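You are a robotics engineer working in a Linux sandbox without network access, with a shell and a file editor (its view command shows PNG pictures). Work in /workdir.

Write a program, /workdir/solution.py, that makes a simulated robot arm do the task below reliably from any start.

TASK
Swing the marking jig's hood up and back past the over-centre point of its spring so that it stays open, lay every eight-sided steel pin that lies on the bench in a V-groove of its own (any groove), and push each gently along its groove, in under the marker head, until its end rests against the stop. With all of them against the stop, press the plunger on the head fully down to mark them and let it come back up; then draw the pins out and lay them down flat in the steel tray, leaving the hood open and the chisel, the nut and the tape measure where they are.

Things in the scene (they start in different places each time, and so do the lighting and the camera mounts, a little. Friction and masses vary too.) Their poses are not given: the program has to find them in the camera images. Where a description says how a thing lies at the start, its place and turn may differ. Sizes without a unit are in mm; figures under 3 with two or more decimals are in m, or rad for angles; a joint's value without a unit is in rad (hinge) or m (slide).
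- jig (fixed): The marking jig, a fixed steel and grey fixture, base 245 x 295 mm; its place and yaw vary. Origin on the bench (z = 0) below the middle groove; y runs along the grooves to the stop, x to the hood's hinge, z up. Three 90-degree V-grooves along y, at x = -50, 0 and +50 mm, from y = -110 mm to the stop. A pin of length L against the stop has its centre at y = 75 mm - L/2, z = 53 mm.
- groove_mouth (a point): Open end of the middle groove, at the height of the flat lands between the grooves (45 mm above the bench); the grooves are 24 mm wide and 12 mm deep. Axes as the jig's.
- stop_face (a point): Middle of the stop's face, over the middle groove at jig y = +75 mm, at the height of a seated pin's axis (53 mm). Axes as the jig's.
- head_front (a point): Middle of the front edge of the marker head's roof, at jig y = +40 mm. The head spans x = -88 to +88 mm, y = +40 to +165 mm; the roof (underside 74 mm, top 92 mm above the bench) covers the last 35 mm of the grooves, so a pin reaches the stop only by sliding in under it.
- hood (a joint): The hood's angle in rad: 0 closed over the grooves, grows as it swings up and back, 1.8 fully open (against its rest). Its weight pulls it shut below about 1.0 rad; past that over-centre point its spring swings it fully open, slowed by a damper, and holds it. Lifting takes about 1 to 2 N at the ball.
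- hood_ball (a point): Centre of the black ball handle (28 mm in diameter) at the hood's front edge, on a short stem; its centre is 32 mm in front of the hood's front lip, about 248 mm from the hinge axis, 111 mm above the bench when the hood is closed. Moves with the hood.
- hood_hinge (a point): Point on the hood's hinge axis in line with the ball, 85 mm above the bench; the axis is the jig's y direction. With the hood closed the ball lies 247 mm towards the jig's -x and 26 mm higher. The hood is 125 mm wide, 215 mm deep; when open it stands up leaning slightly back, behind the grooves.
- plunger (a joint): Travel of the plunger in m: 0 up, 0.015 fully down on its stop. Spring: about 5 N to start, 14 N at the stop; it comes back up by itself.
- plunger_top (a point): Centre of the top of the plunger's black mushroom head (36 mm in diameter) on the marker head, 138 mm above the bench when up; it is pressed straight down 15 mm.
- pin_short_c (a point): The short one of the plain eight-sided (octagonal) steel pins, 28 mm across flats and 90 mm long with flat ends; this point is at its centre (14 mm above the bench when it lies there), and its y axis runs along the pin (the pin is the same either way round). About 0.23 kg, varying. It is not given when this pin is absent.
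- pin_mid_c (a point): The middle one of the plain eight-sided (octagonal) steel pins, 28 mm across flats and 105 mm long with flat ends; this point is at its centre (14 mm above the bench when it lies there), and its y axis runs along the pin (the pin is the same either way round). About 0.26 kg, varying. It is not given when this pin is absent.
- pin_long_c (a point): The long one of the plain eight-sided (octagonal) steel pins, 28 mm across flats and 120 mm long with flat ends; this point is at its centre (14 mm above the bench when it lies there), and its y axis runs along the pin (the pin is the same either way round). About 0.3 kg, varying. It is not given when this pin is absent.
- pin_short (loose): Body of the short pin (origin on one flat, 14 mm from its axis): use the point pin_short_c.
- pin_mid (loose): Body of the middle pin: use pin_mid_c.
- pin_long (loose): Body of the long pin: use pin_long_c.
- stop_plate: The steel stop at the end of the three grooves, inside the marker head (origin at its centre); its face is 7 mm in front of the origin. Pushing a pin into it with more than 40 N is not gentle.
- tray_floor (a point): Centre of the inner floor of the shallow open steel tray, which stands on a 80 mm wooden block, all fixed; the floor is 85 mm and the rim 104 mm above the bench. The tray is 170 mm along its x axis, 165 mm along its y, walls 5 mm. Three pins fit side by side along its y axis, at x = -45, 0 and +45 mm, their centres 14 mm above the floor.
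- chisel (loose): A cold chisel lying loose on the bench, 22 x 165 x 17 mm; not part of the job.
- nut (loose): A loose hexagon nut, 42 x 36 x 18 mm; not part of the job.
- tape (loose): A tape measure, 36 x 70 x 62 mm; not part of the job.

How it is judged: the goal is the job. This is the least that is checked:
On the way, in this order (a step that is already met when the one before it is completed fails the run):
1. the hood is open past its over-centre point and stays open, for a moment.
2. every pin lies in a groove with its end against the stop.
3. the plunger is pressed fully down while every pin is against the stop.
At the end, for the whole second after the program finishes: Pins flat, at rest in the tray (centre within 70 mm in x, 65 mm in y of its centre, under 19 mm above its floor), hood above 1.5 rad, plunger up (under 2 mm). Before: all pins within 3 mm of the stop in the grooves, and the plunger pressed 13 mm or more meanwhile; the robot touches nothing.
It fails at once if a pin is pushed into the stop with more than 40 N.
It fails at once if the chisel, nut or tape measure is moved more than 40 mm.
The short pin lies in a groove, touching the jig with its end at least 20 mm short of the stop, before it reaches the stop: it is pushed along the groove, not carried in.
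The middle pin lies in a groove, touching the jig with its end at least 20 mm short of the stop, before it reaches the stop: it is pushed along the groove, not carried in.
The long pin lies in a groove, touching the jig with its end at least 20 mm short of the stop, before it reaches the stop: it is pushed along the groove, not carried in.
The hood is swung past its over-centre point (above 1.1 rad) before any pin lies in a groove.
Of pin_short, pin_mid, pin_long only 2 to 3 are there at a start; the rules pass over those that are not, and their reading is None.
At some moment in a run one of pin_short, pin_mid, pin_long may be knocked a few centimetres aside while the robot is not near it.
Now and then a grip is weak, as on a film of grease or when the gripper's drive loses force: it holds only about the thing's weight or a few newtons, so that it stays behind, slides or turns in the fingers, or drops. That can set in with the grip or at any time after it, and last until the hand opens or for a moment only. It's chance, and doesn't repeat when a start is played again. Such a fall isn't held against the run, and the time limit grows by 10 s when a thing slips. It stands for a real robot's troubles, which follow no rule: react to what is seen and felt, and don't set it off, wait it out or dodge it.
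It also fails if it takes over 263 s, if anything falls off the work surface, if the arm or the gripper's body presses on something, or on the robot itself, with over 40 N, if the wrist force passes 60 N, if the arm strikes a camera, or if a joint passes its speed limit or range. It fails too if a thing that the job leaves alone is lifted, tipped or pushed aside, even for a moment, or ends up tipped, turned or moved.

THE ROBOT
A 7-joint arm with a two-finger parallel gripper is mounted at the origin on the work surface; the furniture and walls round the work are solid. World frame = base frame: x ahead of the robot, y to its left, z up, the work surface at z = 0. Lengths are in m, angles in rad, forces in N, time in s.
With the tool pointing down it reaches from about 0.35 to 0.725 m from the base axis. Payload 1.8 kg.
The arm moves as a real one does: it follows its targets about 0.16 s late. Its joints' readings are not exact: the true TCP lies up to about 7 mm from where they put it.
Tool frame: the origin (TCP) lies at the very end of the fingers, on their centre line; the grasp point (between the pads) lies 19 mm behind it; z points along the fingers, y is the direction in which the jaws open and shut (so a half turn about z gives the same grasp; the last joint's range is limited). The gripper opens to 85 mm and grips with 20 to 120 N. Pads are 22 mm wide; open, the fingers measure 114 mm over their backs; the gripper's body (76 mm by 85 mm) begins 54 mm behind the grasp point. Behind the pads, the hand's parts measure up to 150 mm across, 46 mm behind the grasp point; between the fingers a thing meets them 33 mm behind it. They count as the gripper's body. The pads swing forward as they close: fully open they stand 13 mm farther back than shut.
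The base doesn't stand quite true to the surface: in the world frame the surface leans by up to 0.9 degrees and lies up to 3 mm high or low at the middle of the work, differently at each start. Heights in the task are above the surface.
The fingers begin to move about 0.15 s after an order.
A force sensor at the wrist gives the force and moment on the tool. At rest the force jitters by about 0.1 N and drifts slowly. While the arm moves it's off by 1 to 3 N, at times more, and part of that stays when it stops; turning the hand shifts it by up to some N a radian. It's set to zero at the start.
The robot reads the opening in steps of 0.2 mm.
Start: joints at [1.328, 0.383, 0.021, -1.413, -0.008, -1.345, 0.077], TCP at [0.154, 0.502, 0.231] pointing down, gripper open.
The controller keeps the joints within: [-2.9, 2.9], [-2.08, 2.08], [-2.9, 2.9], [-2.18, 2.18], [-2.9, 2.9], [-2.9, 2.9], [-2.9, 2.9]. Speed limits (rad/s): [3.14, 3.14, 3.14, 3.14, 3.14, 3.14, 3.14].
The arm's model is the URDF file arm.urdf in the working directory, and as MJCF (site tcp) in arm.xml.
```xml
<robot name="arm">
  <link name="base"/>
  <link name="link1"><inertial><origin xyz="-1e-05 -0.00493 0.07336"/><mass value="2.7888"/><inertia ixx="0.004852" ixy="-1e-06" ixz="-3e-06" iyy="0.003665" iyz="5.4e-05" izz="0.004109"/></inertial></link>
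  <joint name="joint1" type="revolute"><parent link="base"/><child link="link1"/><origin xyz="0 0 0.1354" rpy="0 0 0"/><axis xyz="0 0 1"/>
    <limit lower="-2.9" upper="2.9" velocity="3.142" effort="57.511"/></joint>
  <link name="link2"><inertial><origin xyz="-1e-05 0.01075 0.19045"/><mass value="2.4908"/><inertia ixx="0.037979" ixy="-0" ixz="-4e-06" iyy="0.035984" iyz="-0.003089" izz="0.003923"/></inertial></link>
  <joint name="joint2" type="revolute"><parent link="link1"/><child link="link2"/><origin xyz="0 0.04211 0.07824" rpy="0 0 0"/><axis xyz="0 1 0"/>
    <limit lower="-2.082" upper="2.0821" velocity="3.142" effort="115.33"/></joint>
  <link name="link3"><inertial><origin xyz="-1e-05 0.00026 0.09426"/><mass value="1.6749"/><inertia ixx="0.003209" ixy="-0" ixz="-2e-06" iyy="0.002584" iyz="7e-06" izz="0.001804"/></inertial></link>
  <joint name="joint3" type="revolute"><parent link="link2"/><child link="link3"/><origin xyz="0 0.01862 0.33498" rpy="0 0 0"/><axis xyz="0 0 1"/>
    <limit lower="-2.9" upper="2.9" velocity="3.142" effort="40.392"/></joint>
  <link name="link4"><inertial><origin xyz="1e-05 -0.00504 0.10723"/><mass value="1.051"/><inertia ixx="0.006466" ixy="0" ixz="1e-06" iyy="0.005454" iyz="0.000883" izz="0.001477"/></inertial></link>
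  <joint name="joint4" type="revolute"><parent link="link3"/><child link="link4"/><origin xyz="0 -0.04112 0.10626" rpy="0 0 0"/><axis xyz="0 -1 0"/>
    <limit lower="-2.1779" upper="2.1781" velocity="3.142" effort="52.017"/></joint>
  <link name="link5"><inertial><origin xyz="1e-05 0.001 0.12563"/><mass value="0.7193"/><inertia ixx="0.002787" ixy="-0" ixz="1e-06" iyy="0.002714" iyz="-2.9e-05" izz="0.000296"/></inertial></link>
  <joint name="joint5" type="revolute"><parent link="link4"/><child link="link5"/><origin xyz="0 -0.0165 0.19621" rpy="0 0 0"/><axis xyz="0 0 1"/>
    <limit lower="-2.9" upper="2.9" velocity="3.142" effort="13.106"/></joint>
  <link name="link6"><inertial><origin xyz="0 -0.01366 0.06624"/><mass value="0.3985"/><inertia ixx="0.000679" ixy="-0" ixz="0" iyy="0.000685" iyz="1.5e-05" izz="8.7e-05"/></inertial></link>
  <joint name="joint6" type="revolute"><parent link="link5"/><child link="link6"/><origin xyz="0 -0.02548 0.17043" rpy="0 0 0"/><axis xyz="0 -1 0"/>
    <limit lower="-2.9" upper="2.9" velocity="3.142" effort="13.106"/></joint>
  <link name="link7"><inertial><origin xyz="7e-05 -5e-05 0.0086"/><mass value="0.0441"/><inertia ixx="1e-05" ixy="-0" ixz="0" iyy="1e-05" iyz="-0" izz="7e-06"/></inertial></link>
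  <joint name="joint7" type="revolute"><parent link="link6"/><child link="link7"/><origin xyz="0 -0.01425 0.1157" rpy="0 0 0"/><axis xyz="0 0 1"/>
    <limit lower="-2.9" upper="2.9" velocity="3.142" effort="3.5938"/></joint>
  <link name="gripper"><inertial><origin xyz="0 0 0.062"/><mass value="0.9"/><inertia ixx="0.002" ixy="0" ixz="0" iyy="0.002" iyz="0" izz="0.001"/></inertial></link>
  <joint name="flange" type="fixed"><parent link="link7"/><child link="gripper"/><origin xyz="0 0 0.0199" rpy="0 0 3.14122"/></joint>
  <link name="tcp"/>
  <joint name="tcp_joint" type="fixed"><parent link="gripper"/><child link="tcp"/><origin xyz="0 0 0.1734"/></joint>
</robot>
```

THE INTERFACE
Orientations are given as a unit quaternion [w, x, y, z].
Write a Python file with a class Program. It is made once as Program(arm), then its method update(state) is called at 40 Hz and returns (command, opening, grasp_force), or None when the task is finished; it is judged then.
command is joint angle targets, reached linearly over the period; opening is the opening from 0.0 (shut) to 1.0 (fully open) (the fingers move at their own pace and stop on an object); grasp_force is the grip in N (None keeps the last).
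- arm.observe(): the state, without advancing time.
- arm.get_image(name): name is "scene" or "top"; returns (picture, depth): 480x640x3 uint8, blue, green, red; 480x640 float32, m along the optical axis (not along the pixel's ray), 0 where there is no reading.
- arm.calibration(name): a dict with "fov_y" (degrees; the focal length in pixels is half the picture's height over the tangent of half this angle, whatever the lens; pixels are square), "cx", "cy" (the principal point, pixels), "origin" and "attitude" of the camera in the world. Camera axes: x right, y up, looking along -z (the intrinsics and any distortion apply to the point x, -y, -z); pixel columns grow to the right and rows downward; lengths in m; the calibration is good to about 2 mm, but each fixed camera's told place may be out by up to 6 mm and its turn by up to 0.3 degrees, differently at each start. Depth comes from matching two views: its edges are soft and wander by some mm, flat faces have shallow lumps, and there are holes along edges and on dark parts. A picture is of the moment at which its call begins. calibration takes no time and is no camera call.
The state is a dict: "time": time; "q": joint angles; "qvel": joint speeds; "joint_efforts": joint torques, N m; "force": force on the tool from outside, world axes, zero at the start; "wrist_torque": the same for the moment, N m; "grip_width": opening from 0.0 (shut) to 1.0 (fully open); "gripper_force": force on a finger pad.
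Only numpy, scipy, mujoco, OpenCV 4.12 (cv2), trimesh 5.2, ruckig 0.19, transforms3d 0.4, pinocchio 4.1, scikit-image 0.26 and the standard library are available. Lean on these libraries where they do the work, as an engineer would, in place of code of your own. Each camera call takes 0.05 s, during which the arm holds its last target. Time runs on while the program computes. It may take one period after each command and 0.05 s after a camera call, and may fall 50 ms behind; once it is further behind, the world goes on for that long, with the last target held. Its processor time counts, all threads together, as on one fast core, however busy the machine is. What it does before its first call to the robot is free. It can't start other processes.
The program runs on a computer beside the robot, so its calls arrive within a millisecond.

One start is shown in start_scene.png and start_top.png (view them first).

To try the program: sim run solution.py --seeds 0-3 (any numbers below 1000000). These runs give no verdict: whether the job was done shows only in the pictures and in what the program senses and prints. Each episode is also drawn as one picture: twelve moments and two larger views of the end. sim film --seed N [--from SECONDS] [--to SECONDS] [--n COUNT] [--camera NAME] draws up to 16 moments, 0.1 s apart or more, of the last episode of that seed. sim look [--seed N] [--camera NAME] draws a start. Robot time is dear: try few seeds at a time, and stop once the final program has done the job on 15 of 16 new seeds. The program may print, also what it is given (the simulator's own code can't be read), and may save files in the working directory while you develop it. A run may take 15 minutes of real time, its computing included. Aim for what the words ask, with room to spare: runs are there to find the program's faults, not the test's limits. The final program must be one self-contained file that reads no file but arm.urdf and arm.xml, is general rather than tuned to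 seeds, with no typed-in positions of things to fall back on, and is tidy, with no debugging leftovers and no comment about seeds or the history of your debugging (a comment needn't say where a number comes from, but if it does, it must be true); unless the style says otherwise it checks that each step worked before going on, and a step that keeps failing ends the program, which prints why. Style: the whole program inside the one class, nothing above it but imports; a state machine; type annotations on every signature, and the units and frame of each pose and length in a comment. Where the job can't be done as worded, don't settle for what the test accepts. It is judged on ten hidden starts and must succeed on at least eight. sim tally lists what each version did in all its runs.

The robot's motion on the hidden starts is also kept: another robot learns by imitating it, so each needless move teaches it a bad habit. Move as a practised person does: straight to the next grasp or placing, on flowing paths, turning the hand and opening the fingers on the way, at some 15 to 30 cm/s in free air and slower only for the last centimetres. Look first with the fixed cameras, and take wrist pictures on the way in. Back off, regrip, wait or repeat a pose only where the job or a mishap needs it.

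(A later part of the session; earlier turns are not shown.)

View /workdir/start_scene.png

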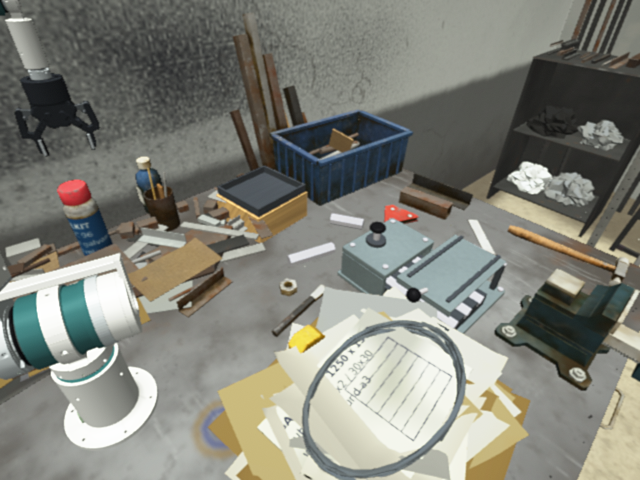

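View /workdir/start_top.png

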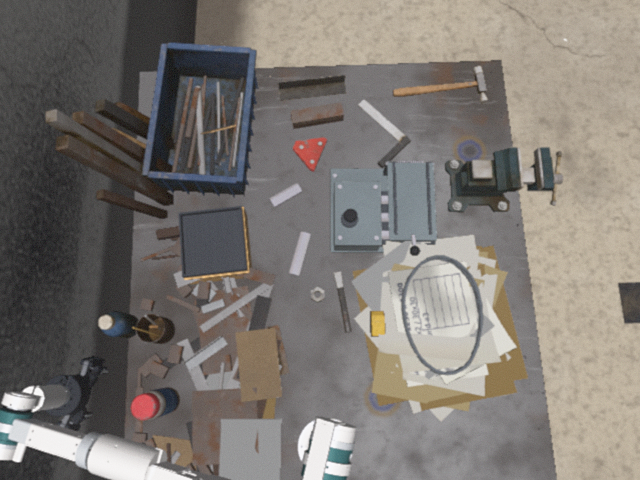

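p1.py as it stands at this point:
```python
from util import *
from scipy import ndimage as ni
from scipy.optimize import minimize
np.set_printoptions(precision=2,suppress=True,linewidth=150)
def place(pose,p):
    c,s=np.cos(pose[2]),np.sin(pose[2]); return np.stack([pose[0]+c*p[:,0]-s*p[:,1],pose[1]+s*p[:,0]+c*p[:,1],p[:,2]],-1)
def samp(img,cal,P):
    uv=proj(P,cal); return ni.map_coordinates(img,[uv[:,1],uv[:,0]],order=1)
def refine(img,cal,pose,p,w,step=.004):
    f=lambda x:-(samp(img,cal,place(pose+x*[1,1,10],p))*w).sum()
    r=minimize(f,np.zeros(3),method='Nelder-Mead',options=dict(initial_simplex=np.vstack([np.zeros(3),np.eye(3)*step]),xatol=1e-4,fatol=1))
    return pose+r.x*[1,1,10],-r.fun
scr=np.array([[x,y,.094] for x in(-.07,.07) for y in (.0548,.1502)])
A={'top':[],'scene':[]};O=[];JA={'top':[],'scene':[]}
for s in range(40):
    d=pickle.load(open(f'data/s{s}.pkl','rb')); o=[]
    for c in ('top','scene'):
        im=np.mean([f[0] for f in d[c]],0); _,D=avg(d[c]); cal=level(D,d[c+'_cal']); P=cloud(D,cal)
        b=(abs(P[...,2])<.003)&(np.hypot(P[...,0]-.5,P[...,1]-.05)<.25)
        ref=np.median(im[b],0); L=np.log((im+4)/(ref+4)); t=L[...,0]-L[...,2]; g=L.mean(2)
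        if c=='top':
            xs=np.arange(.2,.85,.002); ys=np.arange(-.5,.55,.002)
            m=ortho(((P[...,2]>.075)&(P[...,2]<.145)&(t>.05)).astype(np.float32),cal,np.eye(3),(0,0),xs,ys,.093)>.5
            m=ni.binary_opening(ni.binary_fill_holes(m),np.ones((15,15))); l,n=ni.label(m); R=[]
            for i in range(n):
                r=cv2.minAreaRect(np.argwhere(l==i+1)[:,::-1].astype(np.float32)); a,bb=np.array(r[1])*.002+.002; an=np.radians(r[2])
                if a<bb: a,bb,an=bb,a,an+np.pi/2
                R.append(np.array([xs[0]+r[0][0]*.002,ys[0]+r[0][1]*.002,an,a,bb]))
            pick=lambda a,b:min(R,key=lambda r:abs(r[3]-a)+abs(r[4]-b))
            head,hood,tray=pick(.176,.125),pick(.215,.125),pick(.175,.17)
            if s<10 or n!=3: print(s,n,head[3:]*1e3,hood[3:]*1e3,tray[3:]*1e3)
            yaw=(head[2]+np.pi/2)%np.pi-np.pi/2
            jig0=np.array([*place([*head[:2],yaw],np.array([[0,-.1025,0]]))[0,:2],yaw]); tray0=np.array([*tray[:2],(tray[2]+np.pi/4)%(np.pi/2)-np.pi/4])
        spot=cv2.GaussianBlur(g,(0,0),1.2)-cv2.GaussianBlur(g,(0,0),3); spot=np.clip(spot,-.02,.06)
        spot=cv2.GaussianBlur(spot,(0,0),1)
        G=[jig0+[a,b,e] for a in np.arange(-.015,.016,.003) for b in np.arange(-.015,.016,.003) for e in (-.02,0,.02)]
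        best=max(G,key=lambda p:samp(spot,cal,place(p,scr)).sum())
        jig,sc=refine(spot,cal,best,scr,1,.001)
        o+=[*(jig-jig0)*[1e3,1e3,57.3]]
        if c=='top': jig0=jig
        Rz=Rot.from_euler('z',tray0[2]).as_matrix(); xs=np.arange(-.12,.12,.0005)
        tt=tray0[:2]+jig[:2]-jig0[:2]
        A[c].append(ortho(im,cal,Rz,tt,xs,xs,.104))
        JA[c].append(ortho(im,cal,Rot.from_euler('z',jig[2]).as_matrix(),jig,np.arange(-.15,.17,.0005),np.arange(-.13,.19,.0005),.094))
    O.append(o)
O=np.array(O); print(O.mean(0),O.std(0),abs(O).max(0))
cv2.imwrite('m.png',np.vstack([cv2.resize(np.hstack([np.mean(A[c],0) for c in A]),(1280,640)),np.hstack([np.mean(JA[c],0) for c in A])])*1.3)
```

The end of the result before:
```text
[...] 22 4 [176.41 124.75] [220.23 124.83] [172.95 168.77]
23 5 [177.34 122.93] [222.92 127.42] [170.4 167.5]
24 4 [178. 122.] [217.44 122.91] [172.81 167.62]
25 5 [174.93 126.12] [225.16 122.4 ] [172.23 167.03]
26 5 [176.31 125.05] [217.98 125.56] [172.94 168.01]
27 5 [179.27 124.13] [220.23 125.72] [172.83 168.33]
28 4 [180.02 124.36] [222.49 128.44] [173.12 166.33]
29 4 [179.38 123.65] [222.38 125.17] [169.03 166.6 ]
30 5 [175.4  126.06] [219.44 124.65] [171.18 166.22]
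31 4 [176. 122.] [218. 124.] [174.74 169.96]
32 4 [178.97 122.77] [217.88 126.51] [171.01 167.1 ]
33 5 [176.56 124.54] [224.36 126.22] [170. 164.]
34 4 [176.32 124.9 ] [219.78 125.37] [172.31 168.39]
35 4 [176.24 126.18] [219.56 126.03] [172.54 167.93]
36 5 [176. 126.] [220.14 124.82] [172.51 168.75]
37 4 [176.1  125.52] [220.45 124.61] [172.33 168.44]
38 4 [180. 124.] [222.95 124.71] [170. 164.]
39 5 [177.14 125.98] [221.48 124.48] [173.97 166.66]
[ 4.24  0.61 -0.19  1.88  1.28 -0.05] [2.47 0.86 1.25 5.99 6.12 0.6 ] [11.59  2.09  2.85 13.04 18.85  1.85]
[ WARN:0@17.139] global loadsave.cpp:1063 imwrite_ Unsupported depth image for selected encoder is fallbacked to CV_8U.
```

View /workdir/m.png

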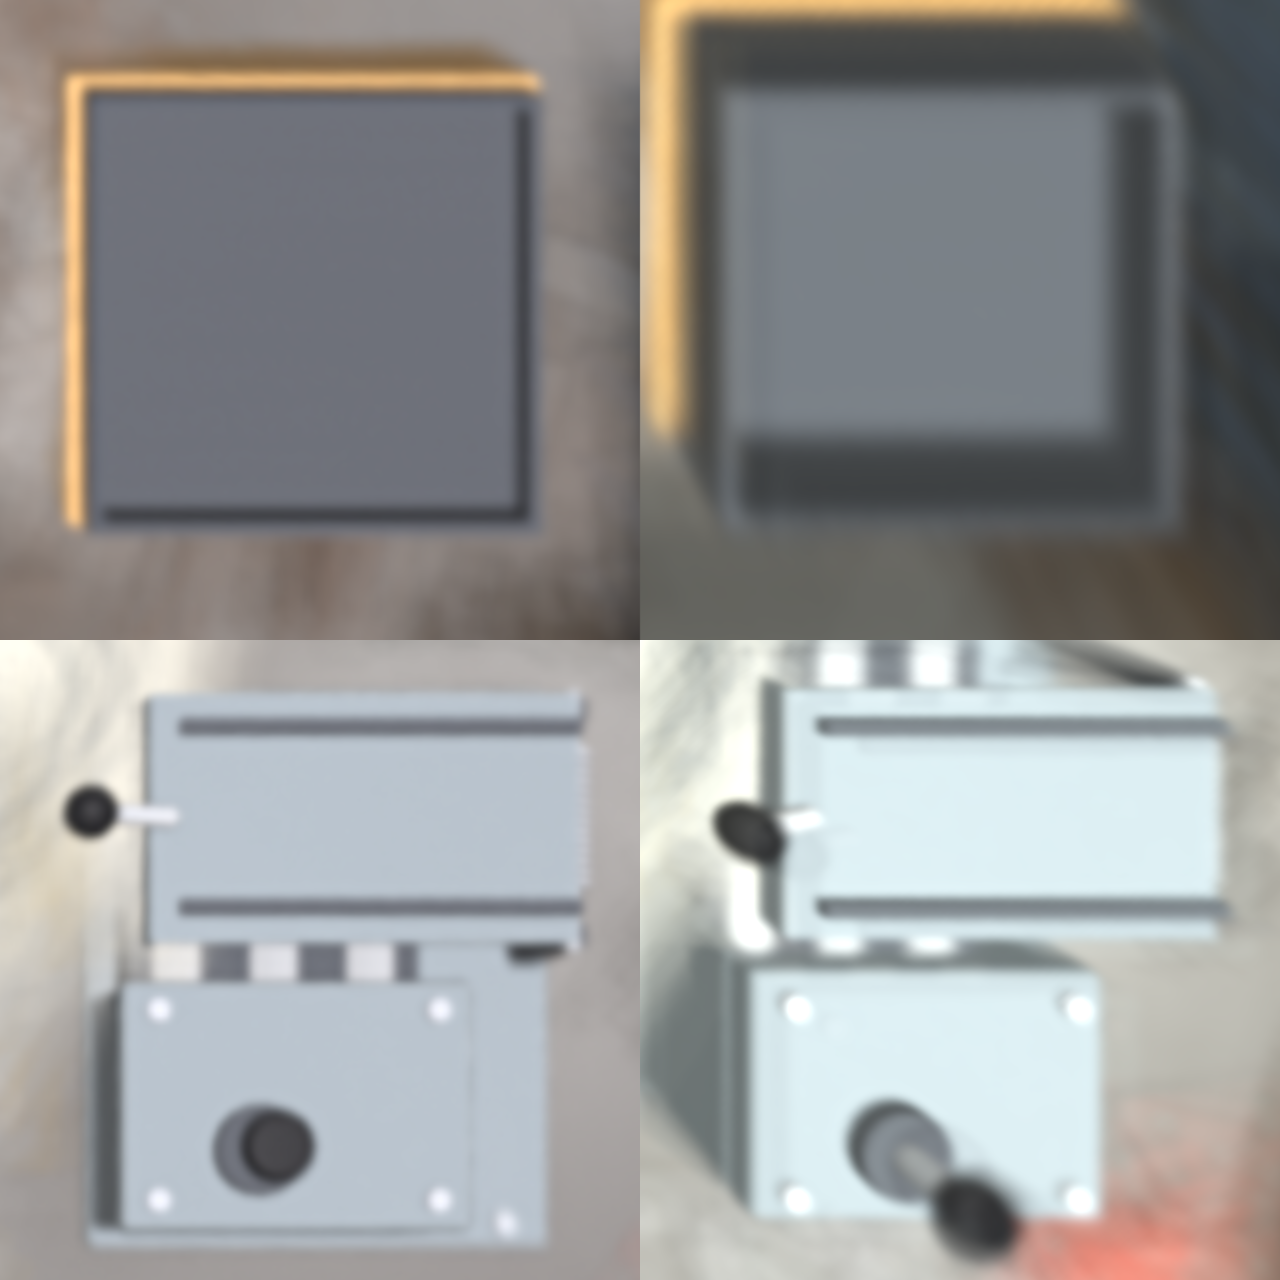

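```bash
cd /workdir; cat > head.py <<'E'
from collections import deque
from collections.abc import Callable, Generator
from dataclasses import dataclass
from itertools import product
from typing import Any

import cv2
import mujoco
import numpy as np
from scipy import ndimage, optimize
from scipy.spatial.transform import Rotation


class Program:
    """Opens the jig's hood, loads the pins, marks them and lays them in the tray.

    Units are m, rad, s and N throughout. Frames:
      world  the robot's base frame.
      bench  the world frame levelled so that z = 0 is the work surface; the default frame.
      jig, tray  as in the task, with z = 0 on the bench.
    Poses:
      place  [x, y, yaw] of the jig or the tray, bench frame.
      pin    [x, y, z, yaw, pitch, length]: its centre and axis, bench frame.
      hand   [x, y, z, yaw, lean x, lean y] of the TCP, bench frame. The jaws close across the
             direction yaw; the lean is a rotation vector away from pointing straight down.
    """

    Steps = Generator[None, None, Any]  # a piece of the job; it yields once per control period

    # Jig, in the jig frame (m). Boxes are [x min, x max, y min, y max, top].
    HEAD = (-0.088, 0.088, 0.040, 0.165, 0.092)
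    JIG_BOXES = (
        HEAD,
        (-0.090, 0.155, -0.120, 0.175, 0.012),  # base plate
        (-0.075, 0.075, -0.110, 0.040, 0.045),  # grooved block
        (-0.044, 0.004, 0.101, 0.149, 0.138),  # plunger with its collar
        (0.120, 0.215, -0.108, 0.025, 0.340),  # hinge posts and the open hood
    )
    SHUT_HOOD = (-0.122, 0.145, -0.105, 0.022, 0.125)
    SCREWS = tuple(product((-0.070, 0.070), (0.055, 0.150), (0.098,)))
    RIBS = tuple(product(np.linspace(-0.04, 0.12, 9), (-0.0865, 0.0035), (0.100,)))
    BALL = (-0.107, -0.0415, 0.111)
    HINGE = (0.140, -0.0415, 0.085)
    PLUNGER = (-0.020, 0.125, 0.138)
    GROOVES = (-0.050, 0.0, 0.050)  # x
    STOP_Y = 0.075
    SEAT_Z = 0.053  # axis of a pin in a groove

    # Tray, in the tray frame (m).
    TRAY_BOX = (-0.085, 0.085, -0.0825, 0.0825, 0.104)
    TRAY_BLOCK = (-0.090, 0.090, -0.088, 0.088, 0.085)  # the block, up to the tray's floor
    TRAY_FLOOR = 0.085

    # Pins (m).
    RADIUS = 0.014  # half the width across flats
    LENGTHS = (0.090, 0.105, 0.120)

    @dataclass
    class Camera:
        """A fixed camera; origin (m) and rotation are in the bench frame once it is levelled."""

        name: str
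        focal: float  # pixels
        centre: np.ndarray  # pixels
        origin: np.ndarray
        rotation: np.ndarray  # columns: right, down, forward

        def project(self, points: np.ndarray) -> tuple[np.ndarray, np.ndarray, np.ndarray]:
            """Column and row (pixels) and depth (m) of points."""
            local = (points - self.origin.astype(points.dtype)) @ self.rotation.astype(points.dtype)
            scale = self.focal / local[..., 2]
            return (local[..., 0] * scale + float(self.centre[0]),
                    local[..., 1] * scale + float(self.centre[1]), local[..., 2])

        def sample(self, image: np.ndarray, points: np.ndarray) -> np.ndarray:
            """The image's values where the points appear."""
            column, row, _ = self.project(points)
            return ndimage.map_coordinates(image, [row, column], order=1)

        def cloud(self, depth: np.ndarray) -> np.ndarray:
            """The point (m) seen at each pixel."""
            right = (np.arange(depth.shape[1]) - self.centre[0]) / self.focal
            down = (np.arange(depth.shape[0]) - self.centre[1]) / self.focal
            local = cv2.merge([depth * right.astype(np.float32),
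                               depth * down.astype(np.float32)[:, None], depth])
            return cv2.transform(local, np.c_[self.rotation, self.origin])

    @dataclass
    class View:
        """One camera's picture, as maps per pixel."""

        camera: "Program.Camera"
        depth: np.ndarray  # m, 0 where there is no reading
        points: np.ndarray  # m, bench frame
        shade: np.ndarray  # log brightness over the bench's
        tint: np.ndarray  # log of blue over red, above the bench's
        loose: np.ndarray | None = None  # 0..1: could be a pin, and is no known surface
        steel: np.ndarray | None = None  # 0..1: loose, and of the pins' bluish colour

E
cat > geom.py <<'E'
    # ------------------------------------------------------------------ geometry

    @staticmethod
    def _out_of(place: np.ndarray, points: Any) -> np.ndarray:
        """Points (m) given in the frame of a place, in the bench frame."""
        turn = Rotation.from_euler("z", place[2]).as_matrix()
        return np.asarray(points) @ turn.T + [place[0], place[1], 0.0]

    @staticmethod
    def _into(place: np.ndarray, points: np.ndarray) -> np.ndarray:
        """Points (m) given in the bench frame, in the frame of a place."""
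        turn = Rotation.from_euler("z", place[2]).as_matrix()
        return (points - np.array([place[0], place[1], 0.0], points.dtype)) @ turn.astype(points.dtype)

    @staticmethod
    def _ramp(value: Any, zero: float, one: float) -> np.ndarray:
        """0 up to `zero`, 1 from `one` on, linear between."""
        return np.clip((value - zero) / (one - zero), 0.0, 1.0)

    @staticmethod
    def _wrap(angle: float, period: float = np.pi) -> float:
        """The equivalent angle nearest to zero."""
        return (angle + period / 2) % period - period / 2

    @staticmethod
    def _axis(pin: np.ndarray) -> np.ndarray:
        """Unit vector along a pin (or along each of several), bench frame."""
        yaw, pitch = pin[..., 3], pin[..., 4]
        return np.stack([np.cos(yaw) * np.cos(pitch), np.sin(yaw) * np.cos(pitch), np.sin(pitch)], -1)

    @staticmethod
    def _box_gap(box: tuple, local: np.ndarray) -> np.ndarray:
        """Distance (m) from a box, along the axis that parts them most; negative inside."""
        x, y, z = local[..., 0], local[..., 1], local[..., 2]
        return np.maximum(np.maximum(np.maximum(box[0] - x, x - box[1]),
                                     np.maximum(box[2] - y, y - box[3])), z - box[4])

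    def _fixture_gap(self, points: np.ndarray) -> np.ndarray:
        """Distance (m) of points (bench frame) from the jig and the tray."""
        in_jig, in_tray = self._into(self.jig, points), self._into(self.tray, points)
        boxes = self.JIG_BOXES + (() if self.hood_open else (self.SHUT_HOOD,))
        hollow = np.minimum(self.TRAY_BOX[1] - abs(in_tray[..., 0]),
                            self.TRAY_BOX[3] - abs(in_tray[..., 1])) - 0.005
        gaps = [self._box_gap(box, in_jig) for box in boxes]
        gaps += [self._box_gap(self.TRAY_BLOCK, in_tray),
                 np.maximum(self._box_gap(self.TRAY_BOX, in_tray), hollow)]
        return np.minimum.reduce(gaps)

    def _pin_gap(self, pin: np.ndarray, points: np.ndarray) -> np.ndarray:
        """Distance (m) of points (bench frame) from a pin."""
        relative = points - pin[:3]
        along = relative @ self._axis(pin)
        across = np.sqrt(np.maximum((relative**2).sum(-1) - along**2, 0.0))
        return np.maximum(across - self.RADIUS, abs(along) - pin[5] / 2)

E
cat > perc.py <<'E'
    # ------------------------------------------------------------------ seeing the fixtures

    def _frames(self, name: str, count: int) -> tuple[np.ndarray, np.ndarray]:
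        """Mean colour picture and mean depth (m) of some frames."""
        frames = [self.arm.get_image(name) for _ in range(count)]
        colour = sum(frame[0].astype(np.float32) for frame in frames) / count
        readings = sum((frame[1] > 0).astype(np.float32) for frame in frames)
        return colour, sum(frame[1] for frame in frames) / np.maximum(readings, 1.0)

    def _view(self, camera: Camera, colour: np.ndarray, depth: np.ndarray) -> View:
        """A picture as maps of place, shade and tint."""
        blue, green, red = cv2.split(cv2.log(colour + 4.0))
        points = camera.cloud(depth)
        sparse = points[::4, ::4]
        bench = (abs(sparse[..., 2]) < 0.004) & (np.hypot(sparse[..., 0] - 0.5, sparse[..., 1]) < 0.25)
        shade, tint = (blue + green + red) / 3, blue - red
        return self.View(camera, depth, points, shade - np.median(shade[::4, ::4][bench]),
                         tint - np.median(tint[::4, ::4][bench]))

    def _levelled_camera(self, name: str, depth: np.ndarray) -> tuple[Camera, np.ndarray]:
        """The camera, set true to the bench it sees, and that plane: [slope x, slope y, z (m)], world."""
        told = self.arm.calibration(name)
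        attitude = Rotation.from_quat(told["attitude"], scalar_first=True).as_matrix()
        camera = self.Camera(name, float(depth.shape[0] / 2 / np.tan(np.radians(told["fov_y"]) / 2)),
                             np.array([told["cx"], told["cy"]]), np.array(told["origin"]),
                             attitude * [1.0, -1.0, -1.0])
        points = camera.cloud(depth)[::2, ::2].reshape(-1, 3) - self.MIDDLE
        points = points[(abs(points) < [0.38, 0.40, 0.025]).all(1)]
        design, flat = np.c_[points[:, :2], np.ones(len(points))], np.ones(len(points), bool)
        for band in (0.012, 0.008, 0.005, 0.004, 0.004, 0.004):
            plane = np.linalg.lstsq(design[flat], points[flat, 2], rcond=None)[0]
            flat = abs(points[:, 2] - design @ plane) < band
        level = Rotation.from_rotvec([-plane[1], plane[0], 0.0]).as_matrix()
        camera.origin = level @ (camera.origin - self.MIDDLE - [0.0, 0.0, plane[2]]) + self.MIDDLE
        camera.rotation = level @ camera.rotation
        return camera, plane

    def _rough_places(self, view: View) -> tuple[np.ndarray, np.ndarray] | None:
        """Places of the jig and the tray, from the rectangles of head, hood and tray seen from above."""
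        cell, corner = 0.002, np.array([0.15, -0.6])  # m: a grid over the arm's reach
        x, y = np.meshgrid(corner[0] + cell * np.arange(375), corner[1] + cell * np.arange(600))
        raised = (abs(view.points[..., 2] - 0.110) < 0.035) & (view.tint > 0.05)
        mask = view.camera.sample(raised.astype(np.float32), np.dstack([x, y, np.full_like(x, 0.093)]))
        mask = ndimage.binary_fill_holes(mask > 0.5).astype(np.uint8)
        mask = cv2.morphologyEx(mask, cv2.MORPH_OPEN, np.ones((15, 15), np.uint8))
        plates = []  # [x, y, yaw of the long side, long side, short side]
        for outline in cv2.findContours(mask, cv2.RETR_EXTERNAL, cv2.CHAIN_APPROX_SIMPLE)[0]:
            centre, sides, angle = cv2.minAreaRect(outline)
            if cv2.contourArea(outline) > 0.8 * sides[0] * sides[1]:
                yaw = np.radians(angle) + (np.pi / 2 if sides[0] < sides[1] else 0.0)
                plates.append(np.r_[corner + cell * np.array(centre), yaw, cell * np.sort(sides)[::-1]])
        found = []
        for size in ((0.176, 0.125), (0.215, 0.125), (0.170, 0.165)):
            misfit = [abs(plate[3:] - size).max() for plate in plates]
            if not plates or min(misfit) > 0.018:
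                return None
            found.append(plates[int(np.argmin(misfit))])
        head, hood, tray = found
        yaw = head[2] + self._wrap(hood[2] - head[2]) / 2
        if (head[:2] - hood[:2]) @ [-np.sin(yaw), np.cos(yaw)] < 0:
            yaw += np.pi
        origin = self._out_of(np.r_[head[:2], yaw], [0.0, -(self.HEAD[2] + self.HEAD[3]) / 2, 0.0])
        return np.r_[origin[:2], self._wrap(yaw, 2 * np.pi)], tray[:3]

    def _align(self, camera: Camera, image: np.ndarray, place: np.ndarray, marks: np.ndarray,
               weights: np.ndarray, reach: float) -> np.ndarray:
        """The place within about `reach` (m) at which the weighted marks (m, its frame) score most."""
        scale = np.array([1.0, 1.0, 10.0])

        def cost(shift: np.ndarray) -> float:
            return -float(camera.sample(image, self._out_of(place + shift * scale, marks)) @ weights)

        steps = np.arange(-reach, reach + 1e-6, 0.003)
        start = min((np.array([x, y, 0.0]) for x, y in product(steps, steps)), key=cost)
        simplex = start + np.vstack([np.zeros(3), 0.002 * np.eye(3)])
        best = optimize.minimize(cost, start, method="Nelder-Mead",
                                 options={"initial_simplex": simplex, "xatol": 1e-4, "fatol": 1.0})
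        return place + best.x * scale

    def _align_jig(self, view: View, place: np.ndarray, reach: float) -> np.ndarray:
        """The jig's place, from the bright screws on its head and the dark ribs on its hood."""
        detail = cv2.GaussianBlur(view.shade, (0, 0), 1.0) - cv2.GaussianBlur(view.shade, (0, 0), 3.0)
        detail = cv2.GaussianBlur(np.clip(detail, -0.12, 0.06), (0, 0), 1.0)
        weights = np.r_[np.ones(len(self.SCREWS)), np.full(len(self.RIBS), -0.15)]
        return self._align(view.camera, detail, place, np.array(self.SCREWS + self.RIBS), weights, reach)

    def _align_tray(self, view: View, place: np.ndarray) -> np.ndarray:
        """The tray's place, from the outline of its bluish steel."""
        eye = self._into(place, view.camera.origin)
        half, marks = (self.TRAY_BOX[1], self.TRAY_BOX[3]), []
        for axis, sign, along in product((0, 1), (-1, 1), np.linspace(-0.06, 0.06, 13)):
            height = 0.080 if sign * eye[axis] > half[axis] else self.TRAY_BOX[4]
            for side in (-0.002, 0.002):
                marks.append([*np.roll([sign * (half[axis] + side), along], axis), height])
        blue = cv2.GaussianBlur(self._ramp(view.tint, 0.0, 0.08), (0, 0), 1.0)
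        weights = np.tile([1.0, -1.0], len(marks) // 2)
        return self._align(view.camera, blue, place, np.array(marks), weights, 0.006)

    def _survey_fixtures(self) -> list[View] | None:
        """Finds bench, jig and tray, and brings both cameras into one bench frame."""
        pictures = [self._frames(name, 3) for name in ("top", "scene")]
        self.cameras, planes = zip(*(self._levelled_camera(name, picture[1])
                                     for name, picture in zip(("top", "scene"), pictures)))
        slope_x, slope_y, height = np.mean(planes, 0)
        self.bench_rotation = Rotation.from_rotvec([slope_y, -slope_x, 0.0]).as_matrix()
        self.bench_origin = self.MIDDLE + [0.0, 0.0, 0.4 * height] - self.bench_rotation @ self.MIDDLE
        top, scene = (self._view(camera, *picture) for camera, picture in zip(self.cameras, pictures))
        rough = self._rough_places(top)
        if rough is None:
            return None
        from_top = self._align_jig(top, rough[0], 0.009)
        from_scene = self._align_jig(scene, from_top, 0.018)
        tray = self._align_tray(top, rough[1])
        self.jig = (from_top + from_scene) / 2
        self.tray = tray + np.r_[self.jig[:2] - from_top[:2], 0.0]
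        for view, seen in ((top, from_top), (scene, from_scene)):
            view.camera.origin = view.camera.origin + np.r_[self.jig[:2] - seen[:2], 0.0]
            view.points = view.camera.cloud(view.depth)
        self.dbg = from_top, from_scene, rough
        return [self._mark_loose(top), self._mark_loose(scene)]

    # ------------------------------------------------------------------ seeing the pins

    def _mark_loose(self, view: View) -> View:
        """Marks the pixels within reach that may show a pin."""
        x, y, z = cv2.split(view.points)
        chosen = ((abs(cv2.magnitude(x, y) - 0.55) < 0.28) & (x > 0.2) & (z > 0.001) & (z < 0.25)
                  & (view.depth > 0) & (view.shade > -0.5) & (view.tint > -0.08))
        points = view.points[chosen]
        view.loose = np.zeros_like(view.depth)
        view.loose[chosen] = (self._ramp(self._fixture_gap(points), 0.003, 0.007)
                              * self._ramp(points[:, 2], 0.001, 0.005))
        view.steel = view.loose * self._ramp(view.tint, 0.03, 0.06) * self._ramp(view.tint, 0.30, 0.22)
        return view

    def _look(self, *names: str, frames: int = 1) -> list[View]:
        """Fresh views from the named cameras."""
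        return [self._mark_loose(self._view(camera, *self._frames(camera.name, frames)))
                for camera in self.cameras if camera.name in names]

    def _evidence(self, views: list[View], pins: np.ndarray, rings: int) -> np.ndarray:
        """For each pin pose, the areas (cm2) seen [as steel, at the right depth, not to be there].

        Its faces are sampled at `rings` stations along it. Hidden parts count for nothing.
        """
        turn = np.arange(8) * np.pi / 4
        stations = (np.arange(rings) + 0.5) / rings - 0.5
        offsets = np.array([(0.0, -0.009), (0.0, 0.009), (-0.009, 0.0), (0.009, 0.0)])
        # Rows: along (in lengths), sideways and up (m); then the normal in the same axes.
        flats = [(s, self.RADIUS * np.sin(a), self.RADIUS * np.cos(a), 0.0, np.sin(a), np.cos(a))
                 for s in stations for a in turn[[0, 1, 2, 6, 7]]]
        ends = [(s / 2, y, z, s, 0.0, 0.0) for s in (-1.0, 1.0) for y, z in offsets]
        model = np.array(flats + ends, np.float32)
        axis = self._axis(pins)
        side = np.stack([-np.sin(pins[:, 3]), np.cos(pins[:, 3]), np.zeros(len(pins))], -1)
        frame = np.stack([axis, side, np.cross(axis, side)], 1).astype(np.float32)
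        stretched = frame.copy()
        stretched[:, 0] *= pins[:, 5:6]
        points = model[:, :3] @ stretched + pins[:, None, :3].astype(np.float32)
        area = np.full(points.shape[:2], 6.5 / 4, np.float32)
        area[:, :len(flats)] = 116.0 * pins[:, 5:6] / rings
        total = np.zeros((len(pins), 3))
        for view in views:
            to_eye = view.camera.origin - pins[:, :3]
            to_eye /= np.linalg.norm(to_eye, axis=1, keepdims=True)
            facing = np.einsum("nij,nj->ni", frame, to_eye).astype(np.float32) @ model[:, 3:].T
            weight = area * np.maximum(facing, 0.0)
            column, row, expected = view.camera.project(points)
            depth = cv2.remap(view.depth, column, row, cv2.INTER_NEAREST)
            steel = cv2.remap(view.steel, column, row, cv2.INTER_LINEAR)
            loose = cv2.remap(view.loose, column, row, cv2.INTER_LINEAR)
            beyond = depth - expected
            steel *= self._ramp(abs(beyond), 0.040, 0.020)
            matched = loose / (1.0 + (beyond / 0.005) ** 2)
            absent = self._ramp(beyond, -0.002, 0.012) * (1.0 - steel)
            total += np.stack([(weight * part).sum(1) for part in (steel, matched, absent)], 1)
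        return total

    def _score(self, views: list[View], pins: np.ndarray, rings: int) -> np.ndarray:
        """How well each pin pose explains the views (cm2)."""
        return self._evidence(views, pins, rings) @ [1.0, 0.6, -1.5]

    def _fit_pin(self, views: list[View], guess: np.ndarray, spread: Any) -> tuple[np.ndarray, float]:
        """The best pin pose about a guess, by cross-entropy search, and its score."""
        pin, covariance = guess, np.diag(np.square(spread))
        for _ in range(7):
            trials = self.random.multivariate_normal(pin, covariance, 100)
            trials[0] = pin
            trials[:, 5] = np.clip(trials[:, 5], min(self.LENGTHS), max(self.LENGTHS))
            best = trials[np.argsort(-self._score(views, trials, 24))[:12]]
            covariance = 0.7 * (best - pin).T @ (best - pin) / len(best) + 0.1 * covariance
            pin = best.mean(0)
        return pin, float(self._score(views, pin[None], 24)[0])

    def _discount(self, views: list[View], pin: np.ndarray) -> None:
        """Takes the pixels that a pin explains out of the views."""
        for view in views:
            column, row, _ = view.camera.project(pin[:3])
            window = np.s_[max(int(row) - 60, 0):int(row) + 60, max(int(column) - 60, 0):int(column) + 60]
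            apart = self._pin_gap(pin, view.points[window]) > 0.009
            view.loose[window] *= apart
            view.steel[window] *= apart

    def _find_bench_pin(self, views: list[View]) -> tuple[np.ndarray, float] | None:
        """The most evident pin lying flat on the bench, and its score."""
        seeds = np.vstack([view.points[(view.steel > 0.7) & (view.points[..., 2] < 0.034)] for view in views])
        seeds = seeds[self._fixture_gap(seeds) > 0.012]
        if len(seeds) == 0:
            return None
        count = 4000
        trials = np.tile([0.0, 0.0, self.RADIUS, 0.0, 0.0, min(self.LENGTHS)], (count, 1))
        trials[:, 3] = self.random.uniform(0.0, np.pi, count)
        along = self._axis(trials)[:, :2] * self.random.uniform(-0.045, 0.045, (count, 1))
        trials[:, :2] = self.random.choice(seeds)[:2] if 0 else self.random.choice(seeds, count)[:, :2] + along + self.random.normal(0, 0.005, (count, 2))
        trials = trials[np.argsort(-self._score(views, trials, 9))]
        fits = []
        for _ in range(3):
            fits.append(self._fit_pin(views, trials[0], (0.006, 0.006, 0.0, 0.10, 0.0, 0.015)))
            distinct = (np.linalg.norm(trials[:, :2] - trials[0, :2], axis=1) > 0.02) | (abs(self._wrap(trials[:, 3] - trials[0, 3])) > 0.3)
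            trials = trials[distinct]
        return max(fits, key=lambda fit: fit[1])

E
cat > off.py <<'E'
import sys,time,pickle,numpy as np,cv2
cv2.setNumThreads(1)
src=open('head.py').read()+'    MIDDLE=np.array([.5,0,0])\n'+open('geom.py').read()+open('perc.py').read()
exec(src)
np.set_printoptions(precision=3,suppress=True,linewidth=170)
class Arm:
    def __init__(s,d): s.d=d; s.k=0
    def get_image(s,c): s.k+=1; return s.d[c][s.k%4]
    def calibration(s,c): return s.d[c+'_cal']
O=[];T=[]
for s in range(int(sys.argv[1]),int(sys.argv[2])):
    p=Program(); p.arm=Arm(pickle.load(open(f'data/s{s}.pkl','rb'))); p.hood_open=False; p.random=np.random.default_rng(0)
    t=time.process_time(); V=p._survey_fixtures(); t1=time.process_time()-t
    a,b,r=p.dbg; O.append(np.r_[a-b,a-r[0],p.tray[2]-r[1][2],p._align_tray(V[1],p.tray)-p.tray,p.jig,p.tray])
    pins=[]
    for k in range(4):
        t=time.process_time(); pin,sc=p._find_bench_pin(V); ev=p._evidence(V,pin[None],24)[0]; p._discount(V,pin); pins.append((pin,sc))
        if sc<50: print(s,k,pin,'%.1f'%sc,ev.round(1),'%.2f %.2f'%(t1,time.process_time()-t))
        if sc<25 and k>1 and ev[0]<2: break
    print('   ',s,[round(q[5]*1e3) for q,sc in pins if sc>=50])
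O=np.array(O); print(O.mean(0)*1e3,O.std(0)*1e3,O.min(0)*1e3,O.max(0)*1e3,sep='\n')
E
OMP_NUM_THREADS=1 python off.py 0 40
```

```text
0 2 [0.754 0.308 0.014 2.088 0.    0.097] 8.2 [9.5 4.7 2.8] 0.19 0.09
0 3 [ 0.7   -0.108  0.014  1.448  0.     0.12 ] 8.5 [6.5 3.7 0.1] 0.19 0.09
    0 [107, 114]
1 1 [0.391 0.177 0.014 0.429 0.    0.095] 28.2 [19.4 15.3  0.3] 0.16 0.08
1 2 [0.75  0.321 0.014 1.8   0.    0.1  ] 9.5 [10.3  4.3  2.2] 0.16 0.10
1 3 [0.49  0.621 0.014 3.184 0.    0.12 ] 22.6 [14.3 14.8  0.4] 0.16 0.13
    1 [120]
2 2 [0.757 0.305 0.014 2.028 0.    0.11 ] 12.3 [11.8  6.2  2.1] 0.19 0.09
2 3 [0.382 0.212 0.014 1.541 0.    0.1  ] 8.7 [5.2 6.8 0.4] 0.19 0.09
    2 [104, 93]
3 2 [0.591 0.032 0.014 3.07  0.    0.09 ] 44.4 [30.6 26.1  1.3] 0.15 0.09
3 3 [0.738 0.329 0.014 2.255 0.    0.109] 8.3 [7.7 4.1 1.3] 0.15 0.09
    3 [118, 103]
4 3 [0.735 0.298 0.014 1.279 0.    0.1  ] 9.3 [12.   4.1  3.4] 0.14 0.08
    4 [120, 106, 92]
5 2 [0.736 0.304 0.014 1.531 0.    0.097] 11.2 [12.4  6.8  3.5] 0.13 0.08
5 3 [ 0.67  -0.151  0.014  0.501  0.     0.098] 3.1 [3.6 1.7 1. ] 0.13 0.09
    5 [119, 104]
6 1 [0.635 0.029 0.014 3.041 0.    0.107] 49.4 [35.8 23.7  0.5] 0.13 0.09
6 2 [0.367 0.21  0.014 1.6   0.    0.103] 15.1 [10.1  8.5  0. ] 0.13 0.08
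6 3 [0.746 0.27  0.014 3.113 0.    0.097] 13.2 [10.2  6.9  0.7] 0.13 0.08
    6 [91]
7 2 [0.734 0.312 0.014 1.462 0.    0.118] 14.3 [14.5  6.2  2.6] 0.12 0.08
7 3 [0.774 0.283 0.014 1.866 0.    0.09 ] 5.6 [7.  4.1 2.6] 0.12 0.09
    7 [119, 104]
8 0 [0.547 0.09  0.014 0.105 0.    0.119] 43.6 [26.1 49.8  8.2] 0.13 0.09
8 1 [0.689 0.127 0.014 0.663 0.    0.098] 35.5 [23.3 34.1  5.5] 0.13 0.09
8 2 [0.434 0.082 0.014 1.277 0.    0.09 ] 31.5 [21.7 36.8  8.2] 0.13 0.09
8 3 [0.749 0.307 0.014 1.748 0.    0.092] 11.2 [11.5  4.   1.8] 0.13 0.08
    8 []
9 3 [0.738 0.3   0.014 1.496 0.    0.107] 11.7 [11.7  5.8  2.3] 0.12 0.08
    9 [106, 119, 93]
10 2 [0.743 0.27  0.014 3.14  0.    0.096] 12.5 [10.5  5.3  0.8] 0.12 0.09
10 3 [0.258 0.621 0.014 0.034 0.    0.118] 18.5 [11.5 13.7  0.8] 0.12 0.09
    10 [120, 94]
11 3 [ 0.492  0.621  0.014 -0.122  0.     0.12 ] 19.9 [16.1  7.   0.3] 0.12 0.09
    11 [120, 105, 92]
12 2 [0.736 0.298 0.014 1.49  0.    0.102] 15.7 [14.2  8.4  2.3] 0.13 0.08
12 3 [ 0.672 -0.095  0.014  1.427 -0.     0.099] 7.5 [6.  3.6 0.4] 0.13 0.09
    12 [106, 91]
13 2 [0.741 0.314 0.014 1.527 0.    0.105] 13.6 [13.7  6.5  2.7] 0.14 0.09
13 3 [0.484 0.626 0.014 0.057 0.    0.12 ] 12.1 [10.4  3.2  0.1] 0.14 0.09
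    13 [106, 92]
14 2 [0.436 0.165 0.014 2.967 0.    0.09 ] 47.3 [32.3 25.5  0.2] 0.13 0.09
14 3 [ 0.508  0.621  0.014 -0.025  0.     0.12 ] 32.8 [22.5 19.2  0.8] 0.13 0.09
    14 [120, 104]
15 2 [0.736 0.305 0.014 1.467 0.    0.099] 13.9 [12.8  5.8  1.5] 0.14 0.08
15 3 [ 0.657 -0.142  0.014  0.038  0.     0.098] 6.1 [5.2 1.8 0.1] 0.14 0.10
    15 [106, 90]
16 3 [0.737 0.301 0.014 1.488 0.    0.102] 12.5 [12.3  5.9  2.3] 0.13 0.09
    16 [105, 119, 91]
17 2 [0.592 0.055 0.014 0.482 0.    0.091] 40.1 [31.5 33.1  7.5] 0.12 0.08
17 3 [0.75  0.292 0.014 1.64  0.    0.116] 15.0 [14.7  6.8  2.5] 0.12 0.09
    17 [119, 104]
18 2 [0.422 0.175 0.014 2.069 0.    0.092] 35.9 [26.5 17.4  0.7] 0.13 0.09
18 3 [ 0.436 -0.352  0.014  2.419  0.     0.119] 17.1 [15.6  2.6  0. ] 0.13 0.09
    18 [120, 108]
19 1 [ 0.656  0.113  0.014  2.421 -0.     0.09 ] 43.4 [30.4 33.8  4.9] 0.14 0.09
19 2 [0.742 0.284 0.014 1.174 0.    0.098] 13.4 [13.6  4.6  2. ] 0.14 0.09
19 3 [ 0.682 -0.097  0.014  1.517  0.     0.095] 7.3 [5.5 3.4 0.2] 0.14 0.09
    19 [102]
20 3 [ 0.48   0.608  0.014 -0.005  0.     0.12 ] 29.0 [18.1 23.7  2.2] 0.13 0.09
    20 [120, 107, 91]
21 2 [0.414 0.197 0.014 2.383 0.    0.098] 29.0 [20.8 13.7  0.1] 0.14 0.08
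21 3 [0.738 0.303 0.014 1.508 0.    0.095] 14.9 [14.9  6.4  2.6] 0.14 0.09
    21 [106, 90]
22 2 [0.737 0.305 0.014 1.267 0.    0.101] 10.1 [12.7  5.1  3.8] 0.12 0.08
22 3 [ 0.663 -0.096  0.014  1.557 -0.     0.118] 7.8 [6.9 3.5 0.8] 0.12 0.08
    22 [120, 90]
23 2 [0.734 0.33  0.014 2.312 0.    0.102] 7.7 [6.8 2.8 0.5] 0.12 0.08
23 3 [ 0.707 -0.052  0.014  1.486  0.     0.107] 7.0 [5.3 3.  0.1] 0.12 0.08
    23 [106, 120]
24 1 [0.408 0.167 0.014 0.171 0.    0.106] 45.6 [30.6 25.7  0.3] 0.12 0.09
24 2 [ 0.657  0.039  0.014 -0.187  0.     0.09 ] 41.2 [28.9 21.4  0.4] 0.12 0.09
24 3 [0.733 0.309 0.014 1.472 0.    0.093] 12.9 [13.7  6.   3. ] 0.12 0.08
    24 [120]
25 0 [0.664 0.059 0.014 1.73  0.    0.12 ] 49.5 [28.2 44.5  3.6] 0.12 0.08
25 1 [0.559 0.139 0.014 2.994 0.    0.103] 41.7 [24.5 45.4  6.7] 0.12 0.09
25 2 [ 0.557  0.02   0.014  0.286 -0.     0.091] 34.5 [21.  32.3  3.9] 0.12 0.09
25 3 [0.731 0.294 0.014 1.486 0.    0.116] 14.5 [14.5  4.7  1.9] 0.12 0.09
    25 []
26 2 [0.454 0.627 0.014 0.035 0.    0.12 ] 24.9 [23.   3.2  0. ] 0.13 0.09
26 3 [ 0.514  0.629  0.014 -0.075  0.     0.117] 23.3 [21.8  3.   0.2] 0.13 0.09
    26 [107, 91]
27 3 [0.753 0.311 0.014 2.068 0.    0.098] 8.2 [10.   4.7  3.2] 0.13 0.09
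    27 [120, 106, 91]
28 2 [0.4   0.165 0.014 2.899 0.    0.107] 48.3 [34.3 23.6  0.1] 0.12 0.09
28 3 [ 0.433 -0.127  0.014  2.374  0.     0.115] 36.2 [34.6  2.7  0. ] 0.12 0.09
    28 [120, 91]
29 2 [0.75  0.306 0.014 1.987 0.    0.117] 13.4 [12.2  7.5  2.2] 0.14 0.08
29 3 [ 0.671 -0.113  0.014  1.497  0.     0.099] 8.4 [11.2  6.4  4.4] 0.14 0.09
    29 [107, 91]
30 3 [0.514 0.614 0.014 3.124 0.    0.12 ] 27.3 [19.1 20.7  2.8] 0.13 0.09
    30 [118, 105, 90]
31 0 [0.69  0.157 0.014 2.921 0.    0.11 ] 34.9 [17.6 48.9  8. ] 0.12 0.09
31 1 [0.598 0.086 0.014 0.219 0.    0.097] 28.7 [18.4 39.5  8.9] 0.12 0.09
31 2 [0.459 0.042 0.014 1.083 0.    0.09 ] 24.3 [14.1 38.9  8.8] 0.12 0.09
31 3 [0.739 0.301 0.014 1.498 0.    0.099] 12.0 [12.1  7.3  3. ] 0.12 0.09
    31 []
32 1 [0.638 0.07  0.014 0.068 0.    0.117] 39.9 [25.6 26.9  1.2] 0.14 0.08
32 2 [0.733 0.3   0.014 1.49  0.    0.096] 11.6 [11.9  6.7  2.9] 0.14 0.09
32 3 [ 0.674 -0.068  0.014  1.489  0.     0.115] 11.5 [13.2  9.   4.8] 0.14 0.08
    32 [100]
    33 [119, 106, 90, 120]
34 0 [0.505 0.163 0.014 2.413 0.    0.113] 40.4 [23.3 48.3  7.9] 0.13 0.08
34 1 [ 0.704  0.11   0.014  2.129 -0.     0.097] 33.8 [17.3 41.7  5.7] 0.13 0.08
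34 2 [0.736 0.3   0.014 1.489 0.    0.099] 16.0 [15.4  6.2  2.1] 0.13 0.08
34 3 [ 0.655 -0.07   0.014  1.632  0.     0.119] 9.8 [13.8  6.1  5.1] 0.13 0.08
    34 []
35 2 [0.743 0.294 0.014 1.5   0.    0.1  ] 15.4 [14.8  7.6  2.7] 0.12 0.08
35 3 [ 0.662 -0.09   0.014  1.708  0.     0.112] 10.8 [13.1  7.   4.3] 0.12 0.09
    35 [101, 91]
36 3 [0.732 0.287 0.014 1.5   0.    0.107] 12.9 [14.   5.4  2.9] 0.12 0.08
    36 [119, 104, 94]
37 0 [0.694 0.125 0.014 1.18  0.    0.093] 38.4 [42.  18.5  9.8] 0.12 0.08
37 1 [0.537 0.085 0.014 1.166 0.    0.09 ] 34.6 [38.5 22.4 11.6] 0.12 0.08
37 2 [0.76  0.306 0.014 2.221 0.    0.114] 10.5 [11.2  5.4  2.7] 0.12 0.08
37 3 [0.77  0.265 0.014 3.076 0.    0.095] 10.8 [7.8 6.7 0.6] 0.12 0.08
    37 []
38 3 [0.748 0.296 0.014 1.584 0.    0.102] 11.0 [12.8  5.9  3.6] 0.12 0.09
    38 [103, 118, 90]
39 2 [0.749 0.264 0.014 3.062 0.    0.095] 11.2 [8.9 7.2 1.4] 0.12 0.08
39 3 [0.738 0.337 0.014 2.026 0.    0.097] 9.8 [8.2 3.8 0.5] 0.12 0.08
    39 [119, 90]
[   0.215    1.979    2.133    3.401    1.331   -0.807    0.314    2.96     6.22    -4.015  574.182 -179.23   -29.756  509.644  311.323 1795.306]
[   5.467    5.056    5.342    1.857    0.962   14.677   12.416    2.129    1.821   10.678   14.105   17.272   83.678   35.455   24.479 1470.701]
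[  -9.679   -8.552   -8.252   -0.762   -0.464  -29.012  -40.257   -2.084    3.514  -28.713  549.943 -212.987 -148.183  409.882  204.368    0.392]
[  15.992   15.296   19.057    6.561    3.335   33.792   22.666    7.489   11.895   19.572  599.168 -129.274  134.597  547.989  357.796 3157.582]
```

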